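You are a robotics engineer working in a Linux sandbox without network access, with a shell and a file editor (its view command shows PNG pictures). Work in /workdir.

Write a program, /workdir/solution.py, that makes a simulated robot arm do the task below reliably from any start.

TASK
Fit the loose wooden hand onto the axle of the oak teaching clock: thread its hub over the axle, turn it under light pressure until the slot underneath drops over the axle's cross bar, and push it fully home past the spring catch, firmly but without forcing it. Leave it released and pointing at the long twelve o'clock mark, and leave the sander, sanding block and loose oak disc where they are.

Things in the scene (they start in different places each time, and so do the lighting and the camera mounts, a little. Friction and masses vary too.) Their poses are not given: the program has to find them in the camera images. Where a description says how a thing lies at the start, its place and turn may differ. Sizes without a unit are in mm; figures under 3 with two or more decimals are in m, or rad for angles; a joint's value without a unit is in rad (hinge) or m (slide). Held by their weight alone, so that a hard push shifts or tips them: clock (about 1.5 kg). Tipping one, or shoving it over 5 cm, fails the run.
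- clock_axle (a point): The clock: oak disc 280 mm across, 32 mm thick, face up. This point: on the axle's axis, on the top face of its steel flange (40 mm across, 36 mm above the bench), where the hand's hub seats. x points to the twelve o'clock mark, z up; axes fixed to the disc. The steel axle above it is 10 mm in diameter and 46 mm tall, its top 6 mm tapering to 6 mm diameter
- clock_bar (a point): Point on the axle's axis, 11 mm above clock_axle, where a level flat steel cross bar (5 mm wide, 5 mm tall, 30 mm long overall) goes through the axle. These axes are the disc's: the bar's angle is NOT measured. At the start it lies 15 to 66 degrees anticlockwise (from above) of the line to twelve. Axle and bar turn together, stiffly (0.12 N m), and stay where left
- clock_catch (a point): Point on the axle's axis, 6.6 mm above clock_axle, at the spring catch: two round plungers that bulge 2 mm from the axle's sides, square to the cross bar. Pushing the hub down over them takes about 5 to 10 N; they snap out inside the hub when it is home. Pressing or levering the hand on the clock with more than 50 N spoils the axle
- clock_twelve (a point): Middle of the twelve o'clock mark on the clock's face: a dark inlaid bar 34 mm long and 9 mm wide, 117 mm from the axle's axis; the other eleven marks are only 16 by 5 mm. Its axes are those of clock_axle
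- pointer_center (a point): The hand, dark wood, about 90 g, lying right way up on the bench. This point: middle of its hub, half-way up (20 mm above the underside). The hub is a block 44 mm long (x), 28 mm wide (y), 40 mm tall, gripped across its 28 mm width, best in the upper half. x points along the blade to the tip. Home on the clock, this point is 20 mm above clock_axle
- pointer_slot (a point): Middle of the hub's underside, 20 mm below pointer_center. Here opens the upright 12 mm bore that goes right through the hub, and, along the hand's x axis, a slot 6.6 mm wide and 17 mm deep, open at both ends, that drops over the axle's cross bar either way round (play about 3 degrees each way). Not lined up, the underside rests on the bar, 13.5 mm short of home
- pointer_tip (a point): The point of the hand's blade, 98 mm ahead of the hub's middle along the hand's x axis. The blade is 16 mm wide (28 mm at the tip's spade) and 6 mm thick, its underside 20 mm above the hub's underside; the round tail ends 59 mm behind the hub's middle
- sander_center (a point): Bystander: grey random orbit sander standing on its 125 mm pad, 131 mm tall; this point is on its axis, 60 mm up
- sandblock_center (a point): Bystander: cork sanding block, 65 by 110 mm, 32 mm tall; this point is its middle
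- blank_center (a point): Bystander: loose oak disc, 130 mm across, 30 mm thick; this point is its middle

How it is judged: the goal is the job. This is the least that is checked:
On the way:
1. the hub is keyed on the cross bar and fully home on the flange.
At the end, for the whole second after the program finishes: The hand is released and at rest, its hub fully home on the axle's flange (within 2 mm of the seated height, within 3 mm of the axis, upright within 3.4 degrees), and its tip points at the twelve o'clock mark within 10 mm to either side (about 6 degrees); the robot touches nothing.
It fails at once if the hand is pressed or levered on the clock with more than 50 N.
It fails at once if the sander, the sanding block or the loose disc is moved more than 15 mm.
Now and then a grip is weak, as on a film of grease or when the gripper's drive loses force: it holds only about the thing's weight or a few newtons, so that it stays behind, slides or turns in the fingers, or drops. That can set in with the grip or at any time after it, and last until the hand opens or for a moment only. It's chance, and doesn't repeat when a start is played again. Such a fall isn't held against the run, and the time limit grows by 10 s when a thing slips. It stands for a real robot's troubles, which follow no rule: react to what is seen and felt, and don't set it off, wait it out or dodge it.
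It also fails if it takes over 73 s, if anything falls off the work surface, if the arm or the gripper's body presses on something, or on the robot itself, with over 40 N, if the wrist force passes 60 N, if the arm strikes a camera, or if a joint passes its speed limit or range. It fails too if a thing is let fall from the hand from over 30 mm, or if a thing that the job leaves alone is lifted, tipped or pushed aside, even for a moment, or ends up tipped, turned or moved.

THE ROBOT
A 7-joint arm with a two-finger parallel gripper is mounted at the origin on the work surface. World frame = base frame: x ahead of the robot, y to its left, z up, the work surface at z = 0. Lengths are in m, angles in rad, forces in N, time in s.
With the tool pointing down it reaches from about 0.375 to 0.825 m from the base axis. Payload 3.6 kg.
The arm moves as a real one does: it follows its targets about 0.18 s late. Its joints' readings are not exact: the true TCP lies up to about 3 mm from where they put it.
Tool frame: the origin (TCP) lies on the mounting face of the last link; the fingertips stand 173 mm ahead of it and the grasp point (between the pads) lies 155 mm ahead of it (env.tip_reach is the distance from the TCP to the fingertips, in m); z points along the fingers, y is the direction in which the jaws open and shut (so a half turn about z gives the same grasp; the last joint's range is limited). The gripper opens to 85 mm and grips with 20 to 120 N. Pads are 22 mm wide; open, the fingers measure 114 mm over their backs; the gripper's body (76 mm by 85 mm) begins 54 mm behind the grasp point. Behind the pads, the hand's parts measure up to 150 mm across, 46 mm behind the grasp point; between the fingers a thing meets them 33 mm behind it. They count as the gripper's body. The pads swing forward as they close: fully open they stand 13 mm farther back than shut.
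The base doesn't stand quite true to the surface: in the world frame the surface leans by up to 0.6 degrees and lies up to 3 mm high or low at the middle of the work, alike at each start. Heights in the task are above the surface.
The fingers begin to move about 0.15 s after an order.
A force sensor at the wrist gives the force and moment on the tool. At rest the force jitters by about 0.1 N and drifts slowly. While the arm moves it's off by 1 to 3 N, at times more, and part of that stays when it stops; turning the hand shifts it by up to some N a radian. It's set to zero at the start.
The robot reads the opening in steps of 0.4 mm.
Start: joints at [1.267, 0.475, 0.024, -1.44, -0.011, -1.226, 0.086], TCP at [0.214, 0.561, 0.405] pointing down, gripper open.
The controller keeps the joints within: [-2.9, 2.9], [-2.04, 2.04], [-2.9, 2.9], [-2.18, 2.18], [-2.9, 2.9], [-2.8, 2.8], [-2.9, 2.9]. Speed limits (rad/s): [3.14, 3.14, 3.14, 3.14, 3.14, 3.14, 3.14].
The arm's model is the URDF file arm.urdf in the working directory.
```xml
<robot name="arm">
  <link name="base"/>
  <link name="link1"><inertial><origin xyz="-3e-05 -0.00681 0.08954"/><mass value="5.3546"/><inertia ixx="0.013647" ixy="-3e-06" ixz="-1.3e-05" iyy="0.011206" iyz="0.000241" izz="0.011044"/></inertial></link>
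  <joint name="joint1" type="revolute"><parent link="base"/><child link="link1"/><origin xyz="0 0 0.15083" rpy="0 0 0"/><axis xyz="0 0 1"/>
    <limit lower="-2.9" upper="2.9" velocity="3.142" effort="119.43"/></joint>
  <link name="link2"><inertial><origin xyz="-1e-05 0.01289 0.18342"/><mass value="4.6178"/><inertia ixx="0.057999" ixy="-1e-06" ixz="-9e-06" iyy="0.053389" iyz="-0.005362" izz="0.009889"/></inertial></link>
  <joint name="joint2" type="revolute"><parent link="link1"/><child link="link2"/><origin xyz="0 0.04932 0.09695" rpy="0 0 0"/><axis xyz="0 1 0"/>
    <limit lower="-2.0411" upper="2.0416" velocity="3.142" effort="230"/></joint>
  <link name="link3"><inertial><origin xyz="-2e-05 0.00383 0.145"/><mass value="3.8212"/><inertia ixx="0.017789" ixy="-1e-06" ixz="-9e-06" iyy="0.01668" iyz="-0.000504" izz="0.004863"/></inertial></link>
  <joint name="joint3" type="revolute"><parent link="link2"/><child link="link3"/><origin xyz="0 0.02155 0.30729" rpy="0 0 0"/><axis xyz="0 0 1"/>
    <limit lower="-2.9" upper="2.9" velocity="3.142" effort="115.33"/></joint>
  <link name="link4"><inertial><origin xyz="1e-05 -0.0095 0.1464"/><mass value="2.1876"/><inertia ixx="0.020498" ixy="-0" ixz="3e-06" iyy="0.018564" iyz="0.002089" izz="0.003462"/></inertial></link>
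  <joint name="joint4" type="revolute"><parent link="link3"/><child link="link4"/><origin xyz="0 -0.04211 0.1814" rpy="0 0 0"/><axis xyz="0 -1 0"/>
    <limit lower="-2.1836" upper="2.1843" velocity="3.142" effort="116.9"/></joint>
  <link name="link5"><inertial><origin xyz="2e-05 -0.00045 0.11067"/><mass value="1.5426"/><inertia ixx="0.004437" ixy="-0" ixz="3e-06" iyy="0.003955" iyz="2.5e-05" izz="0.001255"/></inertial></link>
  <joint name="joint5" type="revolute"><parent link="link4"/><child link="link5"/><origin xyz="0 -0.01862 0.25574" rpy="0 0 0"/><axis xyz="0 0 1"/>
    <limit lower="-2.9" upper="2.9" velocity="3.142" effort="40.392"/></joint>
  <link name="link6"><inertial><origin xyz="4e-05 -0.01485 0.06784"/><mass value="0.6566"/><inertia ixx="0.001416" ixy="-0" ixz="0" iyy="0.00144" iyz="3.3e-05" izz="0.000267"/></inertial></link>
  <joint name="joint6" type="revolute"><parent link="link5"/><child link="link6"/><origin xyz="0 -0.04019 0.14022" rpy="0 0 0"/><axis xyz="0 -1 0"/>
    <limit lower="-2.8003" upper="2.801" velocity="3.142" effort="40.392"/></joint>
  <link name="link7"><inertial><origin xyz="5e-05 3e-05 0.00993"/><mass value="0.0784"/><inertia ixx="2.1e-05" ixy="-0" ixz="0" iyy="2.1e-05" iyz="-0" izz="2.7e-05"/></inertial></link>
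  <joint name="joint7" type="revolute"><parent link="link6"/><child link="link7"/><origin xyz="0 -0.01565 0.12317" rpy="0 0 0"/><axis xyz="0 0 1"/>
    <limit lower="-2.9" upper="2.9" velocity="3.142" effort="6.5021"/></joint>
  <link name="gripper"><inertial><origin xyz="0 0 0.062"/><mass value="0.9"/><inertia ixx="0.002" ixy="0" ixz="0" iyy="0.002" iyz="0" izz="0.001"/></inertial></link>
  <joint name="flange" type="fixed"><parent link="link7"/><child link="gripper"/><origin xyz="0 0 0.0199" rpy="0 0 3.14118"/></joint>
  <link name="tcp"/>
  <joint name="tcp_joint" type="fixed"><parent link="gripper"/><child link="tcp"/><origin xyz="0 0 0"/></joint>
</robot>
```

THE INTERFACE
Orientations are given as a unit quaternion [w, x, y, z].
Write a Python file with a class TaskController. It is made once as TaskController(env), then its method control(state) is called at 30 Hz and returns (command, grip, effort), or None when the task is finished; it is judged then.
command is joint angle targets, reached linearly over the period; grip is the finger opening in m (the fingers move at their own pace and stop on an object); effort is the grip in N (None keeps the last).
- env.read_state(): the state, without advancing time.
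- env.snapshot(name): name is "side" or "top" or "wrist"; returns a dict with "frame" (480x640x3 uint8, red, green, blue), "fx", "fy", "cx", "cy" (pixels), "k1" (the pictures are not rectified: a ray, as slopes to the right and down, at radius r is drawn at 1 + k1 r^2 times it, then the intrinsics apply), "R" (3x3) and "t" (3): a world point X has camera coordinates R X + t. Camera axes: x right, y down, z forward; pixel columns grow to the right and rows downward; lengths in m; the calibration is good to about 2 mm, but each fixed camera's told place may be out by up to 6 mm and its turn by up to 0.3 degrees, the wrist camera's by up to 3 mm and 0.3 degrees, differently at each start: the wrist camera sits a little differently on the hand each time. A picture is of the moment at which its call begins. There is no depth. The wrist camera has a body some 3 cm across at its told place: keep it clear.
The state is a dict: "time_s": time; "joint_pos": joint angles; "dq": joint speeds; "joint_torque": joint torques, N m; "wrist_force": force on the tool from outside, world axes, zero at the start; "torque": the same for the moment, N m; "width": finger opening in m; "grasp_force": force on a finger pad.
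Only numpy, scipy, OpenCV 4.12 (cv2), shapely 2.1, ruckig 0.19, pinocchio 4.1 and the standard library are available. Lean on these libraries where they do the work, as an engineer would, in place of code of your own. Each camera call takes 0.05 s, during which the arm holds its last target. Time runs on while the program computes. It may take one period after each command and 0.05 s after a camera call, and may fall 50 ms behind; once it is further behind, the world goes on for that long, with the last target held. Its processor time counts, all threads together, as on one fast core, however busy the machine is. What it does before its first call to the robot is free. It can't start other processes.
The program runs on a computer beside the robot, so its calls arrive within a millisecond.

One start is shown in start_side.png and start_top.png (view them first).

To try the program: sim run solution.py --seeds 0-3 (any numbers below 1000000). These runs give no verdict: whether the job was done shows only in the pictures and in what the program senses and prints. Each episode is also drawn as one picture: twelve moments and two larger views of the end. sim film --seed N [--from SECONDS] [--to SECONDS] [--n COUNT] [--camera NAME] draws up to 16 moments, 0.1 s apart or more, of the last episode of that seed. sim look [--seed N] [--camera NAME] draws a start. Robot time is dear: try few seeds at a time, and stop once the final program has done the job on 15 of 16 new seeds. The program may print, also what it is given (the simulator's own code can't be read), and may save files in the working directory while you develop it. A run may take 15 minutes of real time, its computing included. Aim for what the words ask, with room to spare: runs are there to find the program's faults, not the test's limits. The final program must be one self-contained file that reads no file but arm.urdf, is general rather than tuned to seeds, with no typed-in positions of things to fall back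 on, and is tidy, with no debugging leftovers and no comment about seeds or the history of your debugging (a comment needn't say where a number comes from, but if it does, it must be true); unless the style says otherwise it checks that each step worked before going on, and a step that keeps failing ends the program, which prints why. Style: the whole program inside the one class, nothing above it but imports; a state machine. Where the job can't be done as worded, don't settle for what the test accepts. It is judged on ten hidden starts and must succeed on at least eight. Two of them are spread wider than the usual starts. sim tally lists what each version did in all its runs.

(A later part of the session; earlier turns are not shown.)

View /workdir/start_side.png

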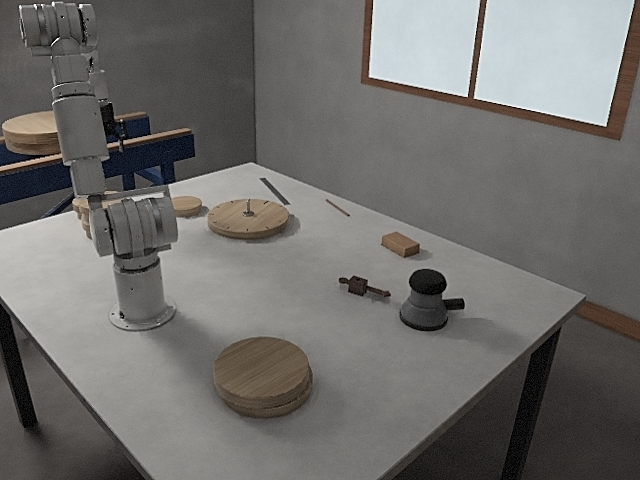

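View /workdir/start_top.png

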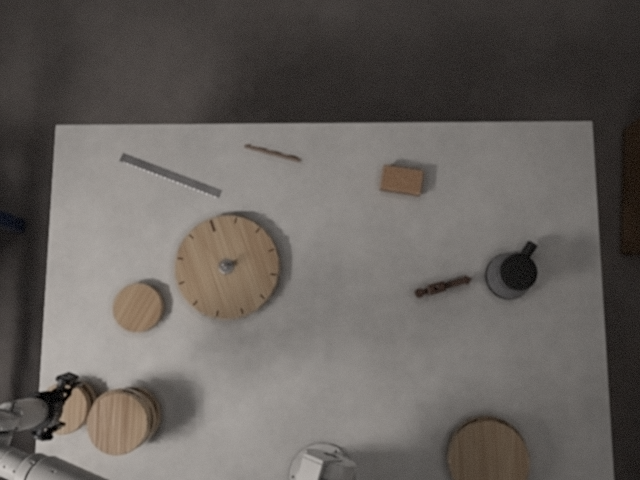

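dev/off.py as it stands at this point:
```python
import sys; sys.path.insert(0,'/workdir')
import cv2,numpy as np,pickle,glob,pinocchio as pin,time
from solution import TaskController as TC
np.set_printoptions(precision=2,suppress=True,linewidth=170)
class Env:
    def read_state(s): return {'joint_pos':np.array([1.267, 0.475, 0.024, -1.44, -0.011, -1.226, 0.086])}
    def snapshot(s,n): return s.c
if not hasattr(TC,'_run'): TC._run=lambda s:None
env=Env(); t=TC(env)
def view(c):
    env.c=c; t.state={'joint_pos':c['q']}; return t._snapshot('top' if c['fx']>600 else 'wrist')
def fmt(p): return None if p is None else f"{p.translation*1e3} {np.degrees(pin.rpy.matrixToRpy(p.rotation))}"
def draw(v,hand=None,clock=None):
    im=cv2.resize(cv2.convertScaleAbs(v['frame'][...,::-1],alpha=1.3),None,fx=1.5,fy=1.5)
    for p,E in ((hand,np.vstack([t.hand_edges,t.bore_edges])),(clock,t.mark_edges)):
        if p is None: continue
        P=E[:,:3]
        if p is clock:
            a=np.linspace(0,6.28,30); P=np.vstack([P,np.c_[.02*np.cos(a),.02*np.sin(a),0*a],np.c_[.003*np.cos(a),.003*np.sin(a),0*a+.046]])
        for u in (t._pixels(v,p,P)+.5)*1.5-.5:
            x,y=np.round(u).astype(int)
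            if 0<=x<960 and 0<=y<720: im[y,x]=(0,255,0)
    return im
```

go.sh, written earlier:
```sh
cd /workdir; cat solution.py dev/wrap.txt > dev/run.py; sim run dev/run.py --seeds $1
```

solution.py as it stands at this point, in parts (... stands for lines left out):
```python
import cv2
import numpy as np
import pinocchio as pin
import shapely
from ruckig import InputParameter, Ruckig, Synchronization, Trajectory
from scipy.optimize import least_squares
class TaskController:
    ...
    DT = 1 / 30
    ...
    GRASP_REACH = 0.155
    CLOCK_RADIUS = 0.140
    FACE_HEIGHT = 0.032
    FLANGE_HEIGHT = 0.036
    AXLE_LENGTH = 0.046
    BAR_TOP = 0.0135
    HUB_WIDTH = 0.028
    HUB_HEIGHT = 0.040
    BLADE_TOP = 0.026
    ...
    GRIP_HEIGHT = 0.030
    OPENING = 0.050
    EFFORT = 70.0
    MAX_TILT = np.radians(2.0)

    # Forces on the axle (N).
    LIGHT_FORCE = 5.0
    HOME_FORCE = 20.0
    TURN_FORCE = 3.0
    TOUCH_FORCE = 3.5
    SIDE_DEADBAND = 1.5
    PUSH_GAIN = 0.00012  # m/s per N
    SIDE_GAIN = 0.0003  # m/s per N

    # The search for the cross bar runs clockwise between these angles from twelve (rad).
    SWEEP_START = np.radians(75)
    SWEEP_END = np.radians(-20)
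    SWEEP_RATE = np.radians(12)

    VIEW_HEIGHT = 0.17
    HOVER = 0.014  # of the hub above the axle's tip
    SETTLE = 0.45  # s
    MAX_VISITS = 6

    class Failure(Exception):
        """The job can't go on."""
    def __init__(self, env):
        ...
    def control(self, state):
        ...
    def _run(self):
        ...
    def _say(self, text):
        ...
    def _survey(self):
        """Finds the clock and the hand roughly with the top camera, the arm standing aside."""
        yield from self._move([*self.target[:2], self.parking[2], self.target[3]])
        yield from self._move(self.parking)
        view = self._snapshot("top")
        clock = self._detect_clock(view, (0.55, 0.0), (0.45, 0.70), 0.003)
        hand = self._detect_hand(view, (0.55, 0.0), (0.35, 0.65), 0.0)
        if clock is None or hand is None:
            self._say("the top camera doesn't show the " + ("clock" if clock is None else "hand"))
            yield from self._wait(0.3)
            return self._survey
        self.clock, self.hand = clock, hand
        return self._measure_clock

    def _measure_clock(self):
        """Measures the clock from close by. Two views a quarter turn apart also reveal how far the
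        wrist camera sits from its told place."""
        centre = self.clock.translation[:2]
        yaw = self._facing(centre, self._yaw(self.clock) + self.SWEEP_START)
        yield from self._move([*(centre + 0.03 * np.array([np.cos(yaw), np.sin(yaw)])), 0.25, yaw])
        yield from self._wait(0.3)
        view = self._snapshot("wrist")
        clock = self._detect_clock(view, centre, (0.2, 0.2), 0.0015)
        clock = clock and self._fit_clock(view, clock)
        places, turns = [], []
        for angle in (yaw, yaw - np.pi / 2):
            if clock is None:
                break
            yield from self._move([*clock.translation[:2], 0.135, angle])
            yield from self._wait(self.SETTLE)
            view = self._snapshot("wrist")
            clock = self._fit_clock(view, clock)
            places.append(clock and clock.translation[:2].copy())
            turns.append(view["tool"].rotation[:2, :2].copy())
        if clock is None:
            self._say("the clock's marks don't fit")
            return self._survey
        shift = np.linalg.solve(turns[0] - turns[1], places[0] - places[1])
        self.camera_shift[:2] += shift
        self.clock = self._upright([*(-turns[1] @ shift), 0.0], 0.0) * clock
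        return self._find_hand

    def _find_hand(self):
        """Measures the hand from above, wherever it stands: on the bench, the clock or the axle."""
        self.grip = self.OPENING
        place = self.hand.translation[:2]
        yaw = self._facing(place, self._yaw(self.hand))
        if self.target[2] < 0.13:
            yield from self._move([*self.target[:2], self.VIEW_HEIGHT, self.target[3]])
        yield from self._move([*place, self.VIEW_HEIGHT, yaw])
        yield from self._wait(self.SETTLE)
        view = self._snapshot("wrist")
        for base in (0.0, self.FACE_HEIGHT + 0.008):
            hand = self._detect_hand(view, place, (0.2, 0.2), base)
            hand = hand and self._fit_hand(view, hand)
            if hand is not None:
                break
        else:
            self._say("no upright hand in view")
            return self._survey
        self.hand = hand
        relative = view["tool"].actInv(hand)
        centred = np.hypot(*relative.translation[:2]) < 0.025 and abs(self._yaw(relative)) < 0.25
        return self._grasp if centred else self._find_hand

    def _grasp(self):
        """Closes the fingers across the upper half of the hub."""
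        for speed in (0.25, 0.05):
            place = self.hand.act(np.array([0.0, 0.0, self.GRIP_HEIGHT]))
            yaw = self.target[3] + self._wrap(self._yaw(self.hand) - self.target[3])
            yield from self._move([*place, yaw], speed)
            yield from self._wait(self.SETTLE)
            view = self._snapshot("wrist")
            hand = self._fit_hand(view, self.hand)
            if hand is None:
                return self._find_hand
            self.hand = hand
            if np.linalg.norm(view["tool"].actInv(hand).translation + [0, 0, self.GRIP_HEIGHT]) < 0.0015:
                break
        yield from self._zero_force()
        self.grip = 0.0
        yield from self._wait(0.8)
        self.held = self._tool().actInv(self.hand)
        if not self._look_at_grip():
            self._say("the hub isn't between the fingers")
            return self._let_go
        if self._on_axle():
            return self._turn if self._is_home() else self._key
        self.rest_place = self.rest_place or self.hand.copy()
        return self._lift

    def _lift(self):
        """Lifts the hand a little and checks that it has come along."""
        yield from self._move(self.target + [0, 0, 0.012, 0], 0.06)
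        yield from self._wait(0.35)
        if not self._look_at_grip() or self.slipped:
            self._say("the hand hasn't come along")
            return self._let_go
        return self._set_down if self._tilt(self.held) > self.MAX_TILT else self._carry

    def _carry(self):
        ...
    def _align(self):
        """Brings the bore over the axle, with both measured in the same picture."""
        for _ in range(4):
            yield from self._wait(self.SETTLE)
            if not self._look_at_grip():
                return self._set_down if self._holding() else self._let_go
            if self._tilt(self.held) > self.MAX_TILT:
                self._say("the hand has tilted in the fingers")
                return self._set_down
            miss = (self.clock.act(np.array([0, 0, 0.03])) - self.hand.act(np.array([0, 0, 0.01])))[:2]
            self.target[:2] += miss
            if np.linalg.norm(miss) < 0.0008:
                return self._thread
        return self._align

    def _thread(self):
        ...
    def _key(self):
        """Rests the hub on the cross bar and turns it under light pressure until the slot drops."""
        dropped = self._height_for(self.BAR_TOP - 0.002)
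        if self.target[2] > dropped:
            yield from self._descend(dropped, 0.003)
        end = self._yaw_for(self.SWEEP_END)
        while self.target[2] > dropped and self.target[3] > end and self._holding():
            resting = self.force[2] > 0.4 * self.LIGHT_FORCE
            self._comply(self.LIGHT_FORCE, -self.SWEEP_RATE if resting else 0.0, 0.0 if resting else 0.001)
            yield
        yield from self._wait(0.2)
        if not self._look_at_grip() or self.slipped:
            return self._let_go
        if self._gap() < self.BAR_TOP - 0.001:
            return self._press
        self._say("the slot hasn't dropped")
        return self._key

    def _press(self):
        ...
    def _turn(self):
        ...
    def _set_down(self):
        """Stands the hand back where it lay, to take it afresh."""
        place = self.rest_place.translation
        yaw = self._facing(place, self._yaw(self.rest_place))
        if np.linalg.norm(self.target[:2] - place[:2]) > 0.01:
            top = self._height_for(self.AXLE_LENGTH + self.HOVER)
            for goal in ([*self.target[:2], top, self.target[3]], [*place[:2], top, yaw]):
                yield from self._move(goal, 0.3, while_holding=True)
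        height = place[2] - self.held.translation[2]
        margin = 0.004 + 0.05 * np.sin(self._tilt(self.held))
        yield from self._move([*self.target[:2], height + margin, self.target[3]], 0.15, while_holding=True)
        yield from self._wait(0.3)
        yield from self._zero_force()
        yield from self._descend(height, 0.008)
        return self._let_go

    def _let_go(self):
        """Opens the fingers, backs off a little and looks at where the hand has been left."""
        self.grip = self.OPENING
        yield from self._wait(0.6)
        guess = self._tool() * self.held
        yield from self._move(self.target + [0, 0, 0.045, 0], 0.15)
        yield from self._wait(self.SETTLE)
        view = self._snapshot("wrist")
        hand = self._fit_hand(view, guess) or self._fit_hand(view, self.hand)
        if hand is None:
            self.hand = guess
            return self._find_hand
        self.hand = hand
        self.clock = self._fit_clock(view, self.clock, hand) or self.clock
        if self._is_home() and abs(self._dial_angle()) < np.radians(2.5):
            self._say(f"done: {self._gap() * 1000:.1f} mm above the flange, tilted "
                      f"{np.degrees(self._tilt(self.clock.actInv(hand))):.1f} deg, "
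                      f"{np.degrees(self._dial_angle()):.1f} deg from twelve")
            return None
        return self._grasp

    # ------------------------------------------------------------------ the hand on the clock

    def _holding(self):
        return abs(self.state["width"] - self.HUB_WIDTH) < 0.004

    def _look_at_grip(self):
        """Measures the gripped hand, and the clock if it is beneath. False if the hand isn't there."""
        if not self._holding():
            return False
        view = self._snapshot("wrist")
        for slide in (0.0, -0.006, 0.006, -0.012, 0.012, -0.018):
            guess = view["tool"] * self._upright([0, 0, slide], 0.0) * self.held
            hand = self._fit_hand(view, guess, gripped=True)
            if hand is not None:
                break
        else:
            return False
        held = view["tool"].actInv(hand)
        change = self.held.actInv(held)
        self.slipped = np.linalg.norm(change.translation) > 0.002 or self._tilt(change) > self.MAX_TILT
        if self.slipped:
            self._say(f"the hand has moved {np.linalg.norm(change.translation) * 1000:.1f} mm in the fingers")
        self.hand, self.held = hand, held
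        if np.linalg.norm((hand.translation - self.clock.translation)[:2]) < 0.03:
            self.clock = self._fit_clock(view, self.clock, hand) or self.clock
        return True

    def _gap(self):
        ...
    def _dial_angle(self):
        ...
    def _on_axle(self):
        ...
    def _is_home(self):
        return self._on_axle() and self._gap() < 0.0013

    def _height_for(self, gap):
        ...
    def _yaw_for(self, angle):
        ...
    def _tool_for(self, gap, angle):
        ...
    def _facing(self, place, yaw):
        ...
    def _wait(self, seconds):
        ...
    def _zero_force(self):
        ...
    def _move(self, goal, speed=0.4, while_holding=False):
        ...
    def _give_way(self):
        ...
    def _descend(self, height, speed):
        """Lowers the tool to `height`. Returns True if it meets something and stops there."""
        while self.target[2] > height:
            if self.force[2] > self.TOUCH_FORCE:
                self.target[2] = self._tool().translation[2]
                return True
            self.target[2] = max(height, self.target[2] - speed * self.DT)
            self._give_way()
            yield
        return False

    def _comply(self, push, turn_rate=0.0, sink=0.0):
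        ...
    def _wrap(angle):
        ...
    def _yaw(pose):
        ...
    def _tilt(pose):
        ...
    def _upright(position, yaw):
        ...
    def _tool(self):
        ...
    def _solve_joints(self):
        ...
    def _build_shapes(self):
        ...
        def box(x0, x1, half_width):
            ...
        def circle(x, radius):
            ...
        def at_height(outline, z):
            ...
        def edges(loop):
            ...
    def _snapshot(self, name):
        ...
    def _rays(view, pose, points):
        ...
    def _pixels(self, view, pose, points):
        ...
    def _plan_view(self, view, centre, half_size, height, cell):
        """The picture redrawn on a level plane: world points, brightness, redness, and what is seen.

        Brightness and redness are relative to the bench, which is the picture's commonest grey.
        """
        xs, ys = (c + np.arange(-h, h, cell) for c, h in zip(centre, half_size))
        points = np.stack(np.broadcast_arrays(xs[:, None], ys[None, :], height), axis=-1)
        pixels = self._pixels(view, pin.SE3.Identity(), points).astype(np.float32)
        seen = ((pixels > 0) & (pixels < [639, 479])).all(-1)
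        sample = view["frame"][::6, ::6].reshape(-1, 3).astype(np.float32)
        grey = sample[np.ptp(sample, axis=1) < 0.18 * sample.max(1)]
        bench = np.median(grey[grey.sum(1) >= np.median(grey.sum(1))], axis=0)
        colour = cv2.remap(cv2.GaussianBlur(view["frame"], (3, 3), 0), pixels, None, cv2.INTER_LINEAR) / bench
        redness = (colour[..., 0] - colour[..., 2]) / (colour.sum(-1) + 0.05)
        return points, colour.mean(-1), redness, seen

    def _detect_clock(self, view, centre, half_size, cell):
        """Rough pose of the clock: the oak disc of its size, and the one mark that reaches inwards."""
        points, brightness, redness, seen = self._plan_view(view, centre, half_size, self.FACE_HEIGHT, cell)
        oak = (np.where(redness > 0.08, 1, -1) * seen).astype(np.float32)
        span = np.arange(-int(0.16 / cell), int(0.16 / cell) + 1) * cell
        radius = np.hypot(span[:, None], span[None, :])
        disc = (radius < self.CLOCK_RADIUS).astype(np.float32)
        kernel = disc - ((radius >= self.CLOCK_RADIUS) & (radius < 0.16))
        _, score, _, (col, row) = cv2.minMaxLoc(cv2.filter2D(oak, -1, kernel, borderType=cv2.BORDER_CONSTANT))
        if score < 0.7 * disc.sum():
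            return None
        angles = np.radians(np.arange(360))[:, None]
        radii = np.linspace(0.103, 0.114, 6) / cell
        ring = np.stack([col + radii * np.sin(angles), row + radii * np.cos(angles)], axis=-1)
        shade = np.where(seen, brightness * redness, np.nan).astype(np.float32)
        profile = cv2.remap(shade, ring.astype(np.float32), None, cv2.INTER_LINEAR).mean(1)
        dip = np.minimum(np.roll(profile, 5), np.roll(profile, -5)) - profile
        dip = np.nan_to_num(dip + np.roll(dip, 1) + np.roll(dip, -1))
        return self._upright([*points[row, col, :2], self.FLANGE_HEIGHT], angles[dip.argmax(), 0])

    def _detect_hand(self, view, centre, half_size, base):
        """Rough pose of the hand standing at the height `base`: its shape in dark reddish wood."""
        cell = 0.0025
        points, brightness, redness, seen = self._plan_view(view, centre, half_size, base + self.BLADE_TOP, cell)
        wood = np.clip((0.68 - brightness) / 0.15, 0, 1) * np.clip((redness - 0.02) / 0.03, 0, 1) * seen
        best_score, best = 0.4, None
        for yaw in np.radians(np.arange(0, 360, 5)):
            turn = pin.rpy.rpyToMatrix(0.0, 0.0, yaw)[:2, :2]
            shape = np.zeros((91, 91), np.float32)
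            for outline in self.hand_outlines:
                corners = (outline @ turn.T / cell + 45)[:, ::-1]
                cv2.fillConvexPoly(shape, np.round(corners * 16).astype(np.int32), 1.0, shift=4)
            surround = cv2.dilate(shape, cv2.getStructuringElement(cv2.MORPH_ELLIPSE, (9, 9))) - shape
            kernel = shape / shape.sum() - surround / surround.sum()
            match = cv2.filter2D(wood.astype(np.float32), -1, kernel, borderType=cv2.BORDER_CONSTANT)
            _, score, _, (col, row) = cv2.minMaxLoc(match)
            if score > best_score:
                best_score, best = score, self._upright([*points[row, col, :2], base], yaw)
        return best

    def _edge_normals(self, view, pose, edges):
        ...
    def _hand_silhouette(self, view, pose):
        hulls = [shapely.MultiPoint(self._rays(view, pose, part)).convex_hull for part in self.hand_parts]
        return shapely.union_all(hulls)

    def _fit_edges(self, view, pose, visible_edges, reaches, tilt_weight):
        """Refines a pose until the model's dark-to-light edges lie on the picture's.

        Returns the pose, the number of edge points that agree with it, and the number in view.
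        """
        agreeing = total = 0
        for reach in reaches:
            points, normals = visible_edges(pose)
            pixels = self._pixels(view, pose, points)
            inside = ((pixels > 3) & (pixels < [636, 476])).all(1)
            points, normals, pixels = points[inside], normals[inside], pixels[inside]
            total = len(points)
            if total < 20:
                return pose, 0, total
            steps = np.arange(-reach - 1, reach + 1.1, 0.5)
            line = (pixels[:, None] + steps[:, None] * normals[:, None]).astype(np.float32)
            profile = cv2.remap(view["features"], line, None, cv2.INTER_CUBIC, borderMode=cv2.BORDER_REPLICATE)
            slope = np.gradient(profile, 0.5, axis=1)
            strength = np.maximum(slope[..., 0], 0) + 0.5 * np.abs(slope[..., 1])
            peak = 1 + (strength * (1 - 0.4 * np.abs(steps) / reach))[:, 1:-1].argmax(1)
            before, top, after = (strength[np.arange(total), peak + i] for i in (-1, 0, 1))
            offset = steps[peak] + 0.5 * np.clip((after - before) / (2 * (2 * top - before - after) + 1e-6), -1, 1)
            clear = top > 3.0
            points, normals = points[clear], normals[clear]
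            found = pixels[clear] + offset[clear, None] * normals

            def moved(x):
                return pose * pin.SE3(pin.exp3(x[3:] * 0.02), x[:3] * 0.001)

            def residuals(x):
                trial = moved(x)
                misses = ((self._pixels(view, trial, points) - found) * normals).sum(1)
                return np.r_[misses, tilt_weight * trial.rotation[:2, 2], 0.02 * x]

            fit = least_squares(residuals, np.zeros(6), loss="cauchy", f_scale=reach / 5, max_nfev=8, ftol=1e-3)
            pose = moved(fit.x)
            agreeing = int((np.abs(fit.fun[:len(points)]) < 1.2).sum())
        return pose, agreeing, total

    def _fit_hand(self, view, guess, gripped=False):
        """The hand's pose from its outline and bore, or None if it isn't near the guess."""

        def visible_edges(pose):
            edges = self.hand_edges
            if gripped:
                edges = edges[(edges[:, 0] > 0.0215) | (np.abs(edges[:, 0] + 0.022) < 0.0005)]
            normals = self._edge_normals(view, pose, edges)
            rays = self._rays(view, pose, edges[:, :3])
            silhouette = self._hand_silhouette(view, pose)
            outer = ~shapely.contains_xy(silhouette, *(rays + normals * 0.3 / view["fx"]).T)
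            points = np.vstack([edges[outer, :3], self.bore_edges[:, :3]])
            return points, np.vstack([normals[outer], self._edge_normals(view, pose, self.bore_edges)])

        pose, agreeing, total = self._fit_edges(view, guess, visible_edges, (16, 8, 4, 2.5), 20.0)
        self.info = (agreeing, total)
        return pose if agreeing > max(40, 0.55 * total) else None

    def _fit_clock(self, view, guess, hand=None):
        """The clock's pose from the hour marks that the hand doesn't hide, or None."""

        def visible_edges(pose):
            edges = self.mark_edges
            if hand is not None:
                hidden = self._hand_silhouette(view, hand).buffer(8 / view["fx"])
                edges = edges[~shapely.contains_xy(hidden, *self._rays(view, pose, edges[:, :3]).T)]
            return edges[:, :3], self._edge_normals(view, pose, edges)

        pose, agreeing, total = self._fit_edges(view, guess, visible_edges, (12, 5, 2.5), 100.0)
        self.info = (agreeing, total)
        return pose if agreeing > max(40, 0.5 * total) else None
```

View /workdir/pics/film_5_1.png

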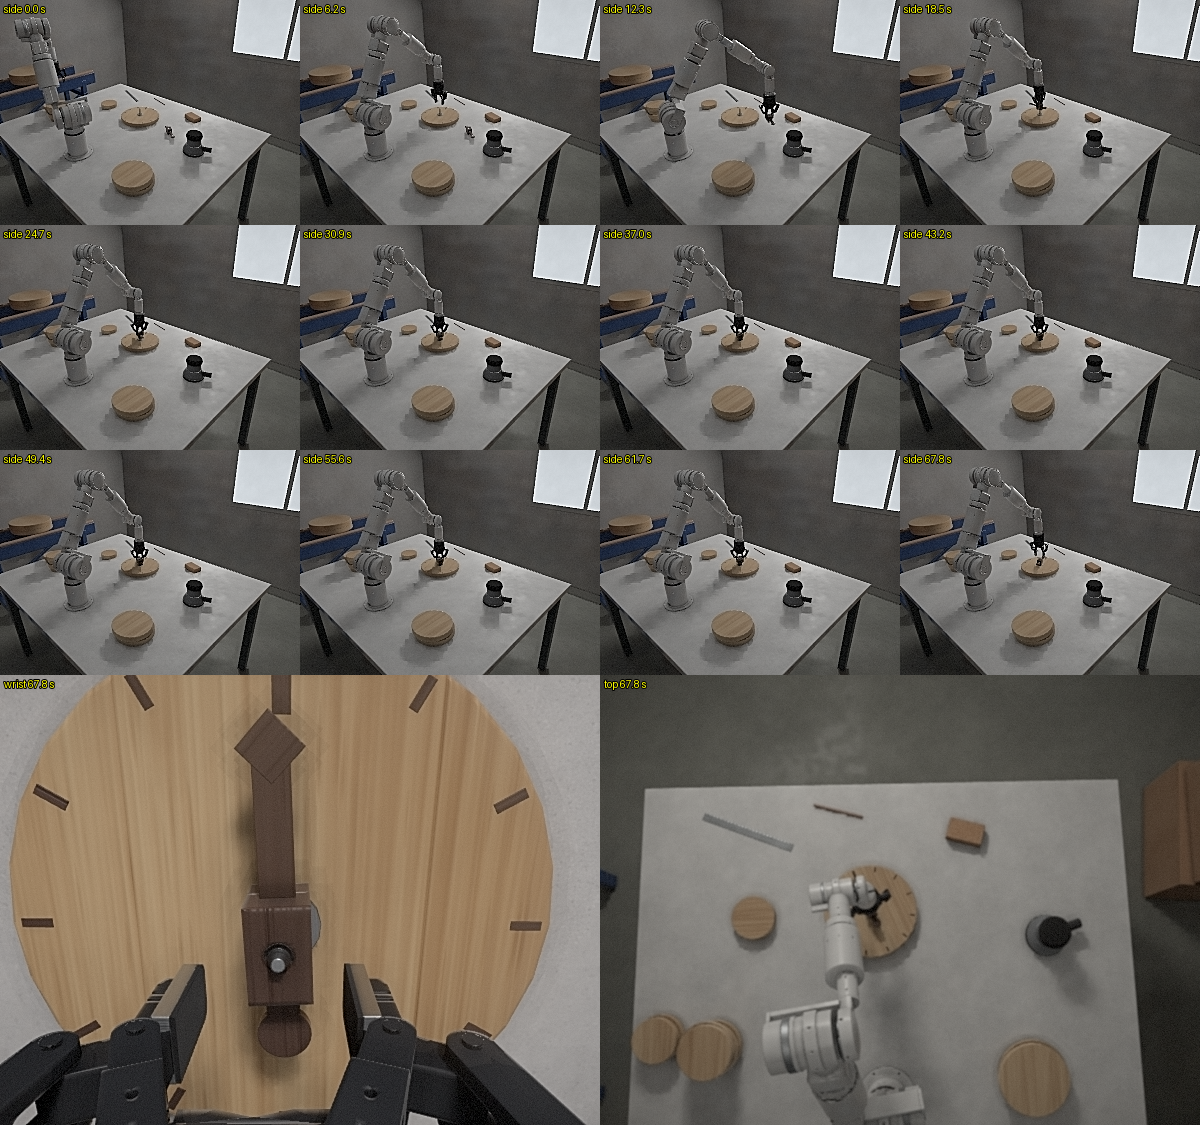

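```bash
cd /workdir; cat > dev/a4.py <<'E'
from off import *
shots,log=pickle.load(open('dev/r_26743.pkl','rb'))
out=[]
def maps(v,c,h,z):
    xs, ys = (a + np.arange(-b, b, .0025) for a, b in zip(c, h))
    P = np.stack(np.broadcast_arrays(xs[:, None], ys[None, :], z), axis=-1)
    px=t._pixels(v,pin.SE3.Identity(),P).astype(np.float32)
    s=v["frame"][::6, ::6].reshape(-1, 3).astype(np.float32); g=s[np.ptp(s,axis=1)<.18*s.max(1)]; b=np.median(g[g.sum(1)>=np.median(g.sum(1))],axis=0)
    col=cv2.remap(cv2.GaussianBlur(v['frame'],(3,3),0),px,None,cv2.INTER_LINEAR)/b; L=col.mean(-1); S=col.sum(-1)+.05
    red=(col[...,0]-col[...,2])/S; rosy=(col[...,0]-2*col[...,1]+col[...,2])/S
    ratio=L/(cv2.morphologyEx(L,cv2.MORPH_CLOSE,np.ones((19,19),np.uint8))+.01)
    w1=np.clip((0.68 - L) / 0.15, 0, 1) * np.clip((red - 0.02) / 0.03, 0, 1)
    w2=np.clip((0.8 - ratio) / 0.15, 0, 1) * np.clip((red - 0.02) / 0.03, 0, 1)
    print(b)
    return np.hstack([np.clip(x,0,1)*255 for x in (L*.7,red*3,rosy*8,w1,w2)])
for c in shots:
    if c['name'] in('find hand',) or (c['name']=='let go' and c['time']<37):
        v=view(c); out.append(maps(v,t._tool().translation[:2],(.15,.2),.026+(.036 if c['name']=='let go' else 0)))
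v=view(shots[0]); out.append(maps(v,(.55,-.1),(.15,.2),.026))
c=dict(shots[0])
for i in (1,5,7):
    c['frame']=cv2.imread(f'pics/look_{i}.png')[...,::-1].copy(); out.append(maps(view(c),(.52,-.25),(.15,.2),.026))
cv2.imwrite('m.png',cv2.resize(np.vstack(out).astype(np.uint8),None,fx=2,fy=2))
E
python3 dev/a4.py
```

View /workdir/m.png

```text
[141. 138. 137.]
[168. 165. 162.]
[131. 129. 125.]
[137. 134. 126.]
[130. 124. 121.]
[137. 134. 131.]
```

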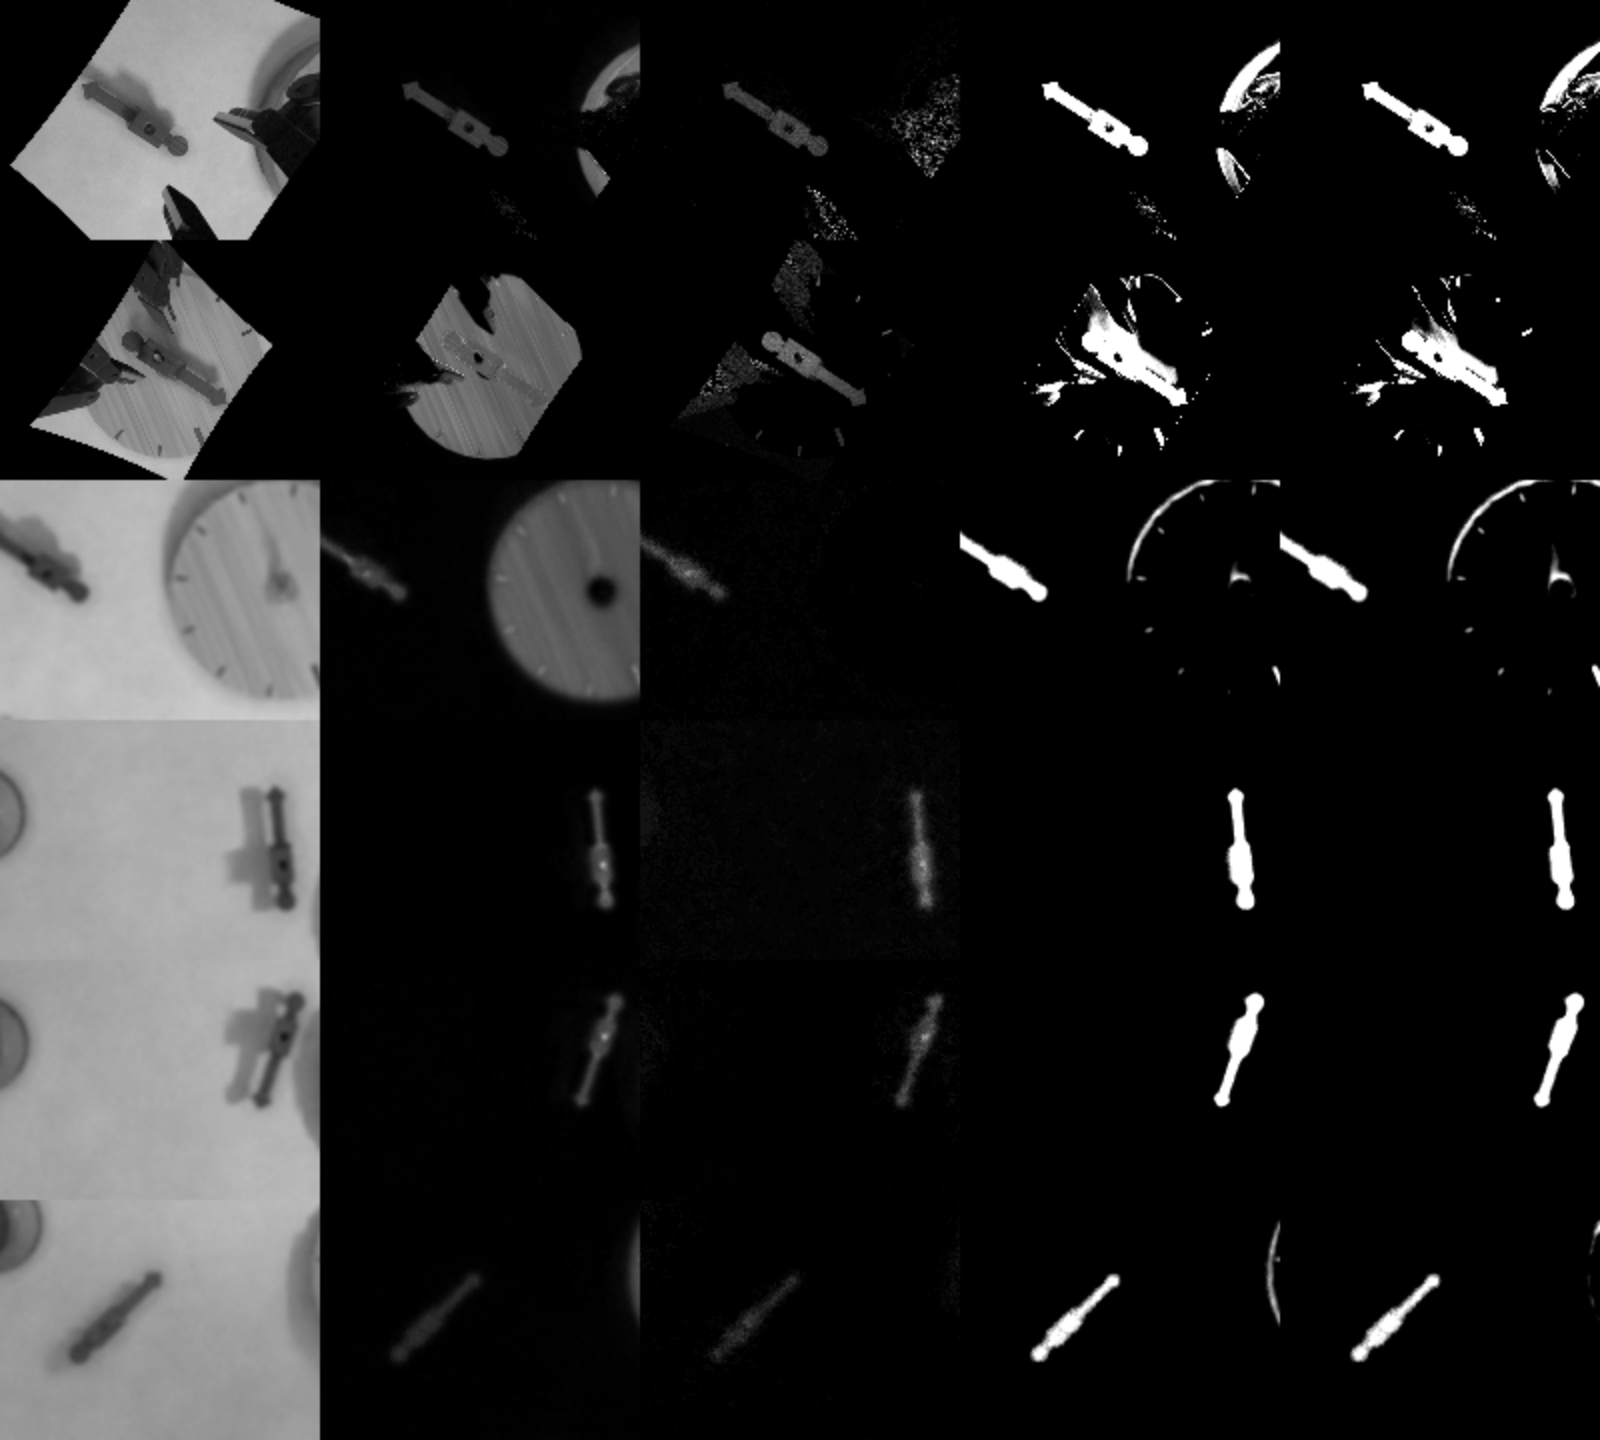

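```bash
cd /workdir; cat > dev/ed.py <<'E'
def edit(pairs,f='/workdir/solution.py'):
    s=open(f).read()
    for a,b in pairs:
        if isinstance(a,tuple):
            i=s.index(a[0]); j=s.index(a[1],i); s=s[:i]+b+s[j:]
        else:
            assert s.count(a)==1,(s.count(a),a); s=s.replace(a,b)
    open(f,'w').write(s)
E
python3 - <<'E'
import sys; sys.path.insert(0,'dev')
from ed import edit
edit([
("        self.info = (agreeing, total)\n        return pose if agreeing > max(40, 0.5 * total) else None",
 "        return pose if share > 0.5 and self._tilt(pose) < np.radians(2.0) else None"),
("        pose, agreeing, total = self._fit_edges(view, guess, visible_edges, (12, 5, 2.5), 100.0)","        pose, share = self._fit_edges(view, guess, visible_edges, (12, 5, 2.5), 100.0)"),
(("        pose, agreeing, total = self._fit_edges(view, guess, visible_edges, (16","    def _fit_clock"),
'''        best, best_share = None, 0.65
        for guess in guesses:
            pose, share = self._fit_edges(view, guess, visible_edges, (16, 8, 4, 2.5), 20.0)
            if share > best_share:
                best, best_share = pose, share
            if share > 0.8:
                break
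        return best

'''),
('''    def _fit_hand(self, view, guess, gripped=False):
        """The hand's pose from its outline and bore, or None if it isn't near the guess."""''','''    def _fit_hand(self, view, guesses, gripped=False):
        """The hand's pose from its outline and bore, or None if it isn't near any of the guesses."""'''),
('''        Returns the pose, the number of edge points that agree with it, and the number in view.
        """
        agreeing = total = 0
''','''        Each round looks for the edges within the next of `reaches` (pixels). Returns the pose and
        the share of the model's points in view that agree with it.
        """
'''),
("            if total < 20:\n                return pose, 0, total","            if total < 50:\n                return pose, 0.0"),
('''            agreeing = int((np.abs(fit.fun[:len(points)]) < 1.2).sum())
        return pose, agreeing, total''','''        return pose, (np.abs(fit.fun[:len(points)]) < 1.2).sum() / total'''),
('''        """The picture redrawn on a level plane: world points, brightness, redness, and what is seen.

        Brightness and redness are relative to the bench, which is the picture's commonest grey.
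''','''        """The picture redrawn on a level plane: world points, their colour, redness, and whether seen.

        Colours are relative to the bench, taken to be the lighter half of the picture's greys.
'''),
("        return points, colour.mean(-1), redness, seen","        return points, colour, redness, seen"),
("        points, brightness, redness, seen = self._plan_view(view, centre, half_size, self.FACE_HEIGHT, cell)","        points, colour, redness, seen = self._plan_view(view, centre, half_size, self.FACE_HEIGHT, cell)"),
("np.where(seen, brightness * redness, np.nan)","np.where(seen, colour[..., 1], np.nan)"),
(("        points, brightness, redness, seen = self._plan_view(view, centre, half_size, base","        for yaw in np.radians"),
'''        points, colour, redness, seen = self._plan_view(view, centre, half_size, base + self.BLADE_TOP, cell)
        red, green, blue = cv2.split(cv2.blur(colour, (3, 3)))
        hue = (green - blue) / np.maximum(red - blue, 0.01)  # yellower for oak, even in shadow
        wood = np.clip((0.68 - colour.mean(-1)) / 0.15, 0, 1) * np.clip((redness - 0.02) / 0.03, 0, 1)
        wood *= np.clip((0.52 - hue) / 0.12, 0.3, 1) * seen
        best_score, best = 0.35, None
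'''),
("PUSH_GAIN = 0.00012","PUSH_GAIN = 0.0002"),
("VIEW_HEIGHT = 0.17","VIEW_HEIGHT = 0.20"),
("    SWEEP_END = np.radians(-20)\n","    SWEEP_END = np.radians(-10)\n"),
('''        clock = self._detect_clock(view, (0.55, 0.0), (0.45, 0.70), 0.003)
''','''        measured = self.held is not None
        clock = self.clock if measured else self._detect_clock(view, (0.55, 0.0), (0.45, 0.70), 0.003)
'''),
("        return self._measure_clock\n","        return self._find_hand if measured else self._measure_clock\n"),
(("        for base in (0.0, self.FACE","    def _grasp"),
'''        found = (self._detect_hand(view, place, (0.22, 0.22), base) for base in (0.0, self.FACE_HEIGHT + 0.008))
        guesses = [guess for guess in found if guess is not None]
        if not guesses:
            self._say("the hand isn't in view")
            return self._survey
        hand = self._fit_hand(view, guesses)
        self.hand = hand or guesses[0]
        relative = view["tool"].actInv(self.hand)
        if np.hypot(*relative.translation[:2]) > 0.03 or abs(self._yaw(relative)) > 0.25:
            return self._find_hand
        if hand is None:
            self._say("the hand's outline doesn't fit: it may have fallen over")
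            return self._find_hand
        return self._grasp

'''),
("            hand = self._fit_hand(view, self.hand)\n            if hand is None:\n                return self._find_hand","            hand = self._fit_hand(view, [self.hand])\n            if hand is None:\n                return self._find_hand"),
('''            if not self._look_at_grip():
                return self._set_down if self._holding() else self._let_go
''','''            if not self._look_at_grip(with_clock=True):
                return self._set_down if self._holding() else self._let_go
'''),
(("        end = self._yaw_for(self.SWEEP_END)","        yield from self._wait(0.2)"),
'''        clockwise = self._dial_angle() > self.SWEEP_END + 0.05
        end, way = (self._yaw_for(self.SWEEP_END), -1) if clockwise else (self._yaw_for(self.SWEEP_START), 1)
        while self.target[2] > dropped and way * (end - self.target[3]) > 0 and self._holding():
            if self.force[2] > 0.4 * self.LIGHT_FORCE:
                self._comply(self.LIGHT_FORCE, turn_rate=way * self.SWEEP_RATE)
            else:
                self._comply(self.LIGHT_FORCE, sink=0.001)
            yield
'''),
(("        height = place[2] - self.held","        return self._let_go\n\n    def _let_go"),
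'''        yield from self._wait(0.3)
        lowest = -0.098  # the tip, should the hand hang straight down
        if self._look_at_grip():
            lowest = (np.vstack(self.hand_parts) @ self.held.rotation[2]).min() + self.held.translation[2]
        yield from self._move([*self.target[:2], place[2] - lowest + 0.005, self.target[3]], 0.15, while_holding=True)
        yield from self._wait(0.3)
        yield from self._zero_force()
        yield from self._descend(place[2] + self.GRIP_HEIGHT - 0.005, 0.01)
'''),
("[0, 0, 0.045, 0]","[0, 0, 0.06, 0]"),
("self._fit_hand(view, guess) or self._fit_hand(view, self.hand)","self._fit_hand(view, [guess, self.hand])"),
('''        self.clock = self._fit_clock(view, self.clock, hand) or self.clock
        if self._is_home() and abs''','''        if self._on_axle():
            self.clock = self._fit_clock(view, self.clock, hand) or self.clock
        if self._is_home() and abs'''),
(("    def _look_at_grip","        held = view[\"tool\"].actInv(hand)"),
'''    def _look_at_grip(self, with_clock=False):
        """Measures the gripped hand, and the clock if asked. False if the hand isn't there."""
        if not self._holding():
            return False
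        view = self._snapshot("wrist")
        slips = [pin.SE3(pin.rpy.rpyToMatrix(0.0, pitch, 0.0), np.array([0.0, 0.0, slide]))
                 for pitch in (0.0, 0.2, -0.2, 0.4, -0.4) for slide in (0.0, -0.007, 0.007, -0.014, 0.014)]
        hand = self._fit_hand(view, (view["tool"] * slip * self.held for slip in slips), gripped=True)
        if hand is None:
            return False
'''),
("        if np.linalg.norm((hand.translation - self.clock.translation)[:2]) < 0.03:\n","        if with_clock:\n"),
("self._gap() < 0.0013","abs(self._gap()) < 0.0013"),
("        while self.target[2] > height:\n","        while self.target[2] > height and self._holding():\n"),
])
edit([("r[3] if 0 else","")] if 0 else [(",r[1],r[2])); return r",",round(r[1]*100),100)); return r")],'dev/wrap.txt')
E
cat > dev/a5.py <<'E'
from off import *
import solution
shots,log=pickle.load(open('dev/r_26743.pkl','rb'))
real=cv2.minMaxLoc; sc=[]
def mm(m):
    r=real(m); sc.append(r[1]); return r
cv2.minMaxLoc=mm
c=dict(shots[0]); ims=[]
for i in range(1,9):
    c['frame']=cv2.imread(f'pics/look_{i}.png')[...,::-1].copy(); v=view(c); sc.clear()
    ck=t._detect_clock(v,(.55,0),(.45,.7),.003); s0=sc[0]/(np.pi*(140/3)**2); sc.clear(); hd=t._detect_hand(v,(.55,0),(.35,.65),0); s=np.array(sc); b=s.argmax()
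    print(fmt(ck),round(s0,2),fmt(hd),round(s.max(),2),'flip',round(np.roll(s,-b)[33:40].max(),2),'cross',round(np.roll(s,-b)[10:26].max(),2))
for c in shots:
    if c['name'] in('find hand','let go'):
        v=view(c)
        for z in (0,.04):
            sc.clear(); hd=t._detect_hand(v,t._tool().translation[:2],(.22,.22),z); print(z,fmt(hd),round(max(sc),2),fmt(hd and t._fit_hand(v,[hd])))
E
python3 dev/a5.py
```

```text
[610. 116.  36.] [  0.   0. -24.] 1.21 [ 547.5 -100.     0. ] [   0.    0. -175.] 0.78 flip 0.61 cross 0.37
[532.  47.  36.] [ 0. -0. 24.] 1.16 [ 515. -240.    0.] [   0.    0. -125.] 0.78 flip 0.61 cross 0.17
[430.  14.  36.] [  0.   0. -22.] 1.19 [ 535.  -212.5    0. ] [   0.    0. -155.] 0.83 flip 0.65 cross 0.2
[568. 146.  36.] [ 0. -0.  3.] 1.13 [ 520. -185.    0.] [   0.    0. -150.] 0.83 flip 0.66 cross 0.3
[520.  92.  36.] [  0.   0. -21.] 1.15 [465.  -97.5   0. ] [  0.   0. -20.] 0.76 flip 0.6 cross 0.16
[544. 215.  36.] [  0.   0. -11.] 1.15 [ 502.5 -257.5    0. ] [   0.    0. -140.] 0.83 flip 0.67 cross 0.2
[460.  74.  36.] [ 0.  0. -6.] 1.13 [ 527.5 -320.     0. ] [  0.  -0. 135.] 0.61 flip 0.51 cross 0.16
[571. 125.  36.] [  0.   0. -14.] 1.22 [ 527.5 -220.     0. ] [ 0. -0. 70.] 0.82 flip 0.62 cross 0.2
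0 [ 522.42 -257.21    0.  ] [   0.    0. -125.] 0.81 [ 522.06 -256.18   -1.78] [  -0.5    -0.78 -122.95]
0.04 [ 512.42 -264.71   40.  ] [   0.    0. -125.] 0.6 [ 522.07 -256.18   -1.82] [  -0.49   -0.76 -122.95]
0 [539.3   40.91   0.  ] [ 0. -0. 55.] 0.59 [540.7   45.43  21.59] [ 6.52 -8.75 56.13]
0.04 [541.8   40.91  40.  ] [ 0. -0. 55.] 0.67 [540.98  39.51  33.93] [ 0.61  0.17 56.84]
0 [527.07  20.76   0.  ] [ 0. -0. 55.] 0.61 None
0.04 [542.07  40.76  40.  ] [ 0. -0. 55.] 0.65 [541.05  39.4   33.9 ] [ 0.44  0.21 56.57]
0 [527.23  20.76   0.  ] [ 0. -0. 55.] 0.61 None
0.04 [542.23  40.76  40.  ] [ 0. -0. 55.] 0.66 [541.24  39.53  33.86] [ 0.42  0.32 56.27]
0 [527.13  19.02   0.  ] [ 0. -0. 55.] 0.62 None
0.04 [542.13  41.52  40.  ] [ 0. -0. 55.] 0.65 [541.33  39.55  33.91] [ 0.45  0.21 55.91]
0 [527.49  20.92   0.  ] [ 0. -0. 55.] 0.62 None
0.04 [542.49  40.92  40.  ] [ 0. -0. 55.] 0.65 [541.47  39.55  33.93] [ 0.39  0.18 55.71]
0 [519.91  33.31   0.  ] [ 0. -0. 25.] 0.64 None
0.04 [542.41  40.81  40.  ] [ 0. -0. 25.] 0.72 [542.19  40.47  34.09] [ 0.58  0.39 25.91]
```

```bash
cd /workdir; sed -i 's/(16, 8, 4, 2.5), 20.0/(16, 12, 8, 4, 2.5), 20.0/' solution.py; bash dev/go.sh 2-6
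```

```text
seed 2: ran (35.73 s, 0.87 s of it while the program computed)
  peaks (forces smoothed over 0.04 s; joint_speed as a share of its limit): {'wrist_N': 19.96, 'joint_speed': 0.58}
  printed:
      0.0 s  survey
      0.0 s  measure clock
      5.9 s  find hand
      8.1 s  grasp
     11.0 s  the hand has moved 2.4 mm in the fingers
     11.0 s  lift
     11.7 s  carry
     15.8 s  align
     16.3 s  thread
     20.0 s  key
     25.0 s  press
     29.0 s  pushed with 21 N to -0.5 mm above the flange
     29.0 s  turn
     32.4 s  the hand has moved 9.9 mm in the fingers
     32.4 s  let go
     34.4 s  done: -0.4 mm above the flange, tilted 0.2 deg, 1.9 deg from twelve
    log 62785 shift [-0.68682085 -0.66831845  0.        ]
seed 3: ran (29.76 s, 0.84 s of it while the program computed)
  peaks (forces smoothed over 0.04 s; joint_speed as a share of its limit): {'wrist_N': 9.4, 'joint_speed': 0.58}
  printed:
      0.0 s  survey
      0.0 s  measure clock
      5.6 s  find hand
      8.0 s  grasp
     10.8 s  lift
     11.6 s  carry
     15.9 s  align
     16.9 s  thread
     20.6 s  key
     27.2 s  the slot hasn't dropped
     27.2 s  key
     27.4 s  the slot hasn't dropped
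     27.4 s  key
     27.7 s  the slot hasn't dropped
     27.7 s  key
     27.9 s  the slot hasn't dropped
     27.9 s  key
     28.2 s  the slot hasn't dropped
     28.2 s  key
     28.4 s  the slot hasn't dropped
     28.4 s  GIVING UP: the step 'key' keeps failing
    log 43726 shift [1.55622703 0.08864993 0.        ]
seed 4: ran (63.0 s, 5.5 s of it while the program computed)
  peaks (forces smoothed over 0.04 s; joint_speed as a share of its limit): {'wrist_N': 20.37, 'joint_speed': 0.58}
  printed:
      0.0 s  survey
      0.0 s  measure clock
      5.7 s  find hand
      7.2 s  grasp
     10.1 s  lift
     10.9 s  carry
     13.5 s  align
     14.0 s  thread
     17.7 s  key
     22.3 s  press
     26.7 s  pushed with 20 N to -0.8 mm above the flange
     26.7 s  turn
     30.7 s  the hand has moved 15.1 mm in the fingers
     30.7 s  let go
     32.9 s  grasp
     35.1 s  the hand has moved 9.7 mm in the fingers
     35.1 s  key
     35.8 s  press
     35.8 s  the hand has moved 5.3 mm in the fingers
     35.8 s  let go
     38.2 s  grasp
     40.4 s  the hand has moved 15.2 mm in the fingers
     40.4 s  lift
     41.7 s  the hand has moved 14.9 mm in the fingers
     41.7 s  the hand hasn't come along
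     41.7 s  let go
     43.9 s  grasp
     46.8 s  the hand has moved 16.9 mm in the fingers
     46.8 s  lift
     47.5 s  the hand has moved 16.7 mm in the fingers
     47.5 s  the hand hasn't come along
     47.5 s  let go
     49.4 s  grasp
     52.2 s  the hand has moved 17.1 mm in the fingers
     52.2 s  key
     53.0 s  press
     53.0 s  pushed with -2 N to -11.3 mm above the flange
     53.0 s  let go
     55.3 s  grasp
     58.1 s  the hand has moved 17.1 mm in the fingers
     58.1 s  key
     58.8 s  press
     58.8 s  pushed with -2 N to -11.0 mm above the flange
     58.8 s  let go
     61.6 s  GIVING UP: the step 'grasp' keeps failing
    log 42971 shift [1.84397061 0.05041562 0.        ]
seed 5: ran (39.03 s, 0.82 s of it while the program computed)
  peaks (forces smoothed over 0.04 s; joint_speed as a share of its limit): {'wrist_N': 18.15, 'joint_speed': 0.58}
  printed:
      0.0 s  survey
      0.0 s  measure clock
      5.5 s  find hand
      7.7 s  grasp
     10.5 s  the hand has moved 2.0 mm in the fingers
     10.5 s  lift
     11.3 s  carry
     15.6 s  align
     16.0 s  thread
     19.7 s  key
     27.6 s  press
     32.2 s  pushed with 19 N to -0.4 mm above the flange
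     32.2 s  turn
     35.9 s  let go
     37.7 s  done: -0.7 mm above the flange, tilted 0.6 deg, 1.7 deg from twelve
    log 43402 shift [ 3.5889934  -0.78204994  0.        ]
seed 6: ran (33.89 s, 0.79 s of it while the program computed)
  peaks (forces smoothed over 0.04 s; joint_speed as a share of its limit): {'wrist_N': 21.34, 'joint_speed': 0.75}
  printed:
      0.0 s  survey
      0.0 s  measure clock
      5.8 s  find hand
      8.4 s  grasp
     11.2 s  lift
     12.0 s  carry
     14.9 s  align
     15.4 s  thread
     19.1 s  key
     22.4 s  press
     26.4 s  pushed with 21 N to -0.4 mm above the flange
     26.4 s  turn
     30.7 s  let go
     32.5 s  done: -0.3 mm above the flange, tilted 0.3 deg, 2.4 deg from twelve
    log 66803 shift [ 1.28417188 -0.82907951  0.        ]
seed 2 drawn, picture: /workdir/pics/film_10_2.png
seed 3 drawn, picture: /workdir/pics/film_10_3.png
seed 4 drawn, picture: /workdir/pics/film_10_4.png
seed 5 drawn, picture: /workdir/pics/film_10_5.png
seed 6 drawn, picture: /workdir/pics/film_10_6.png
5 run
```

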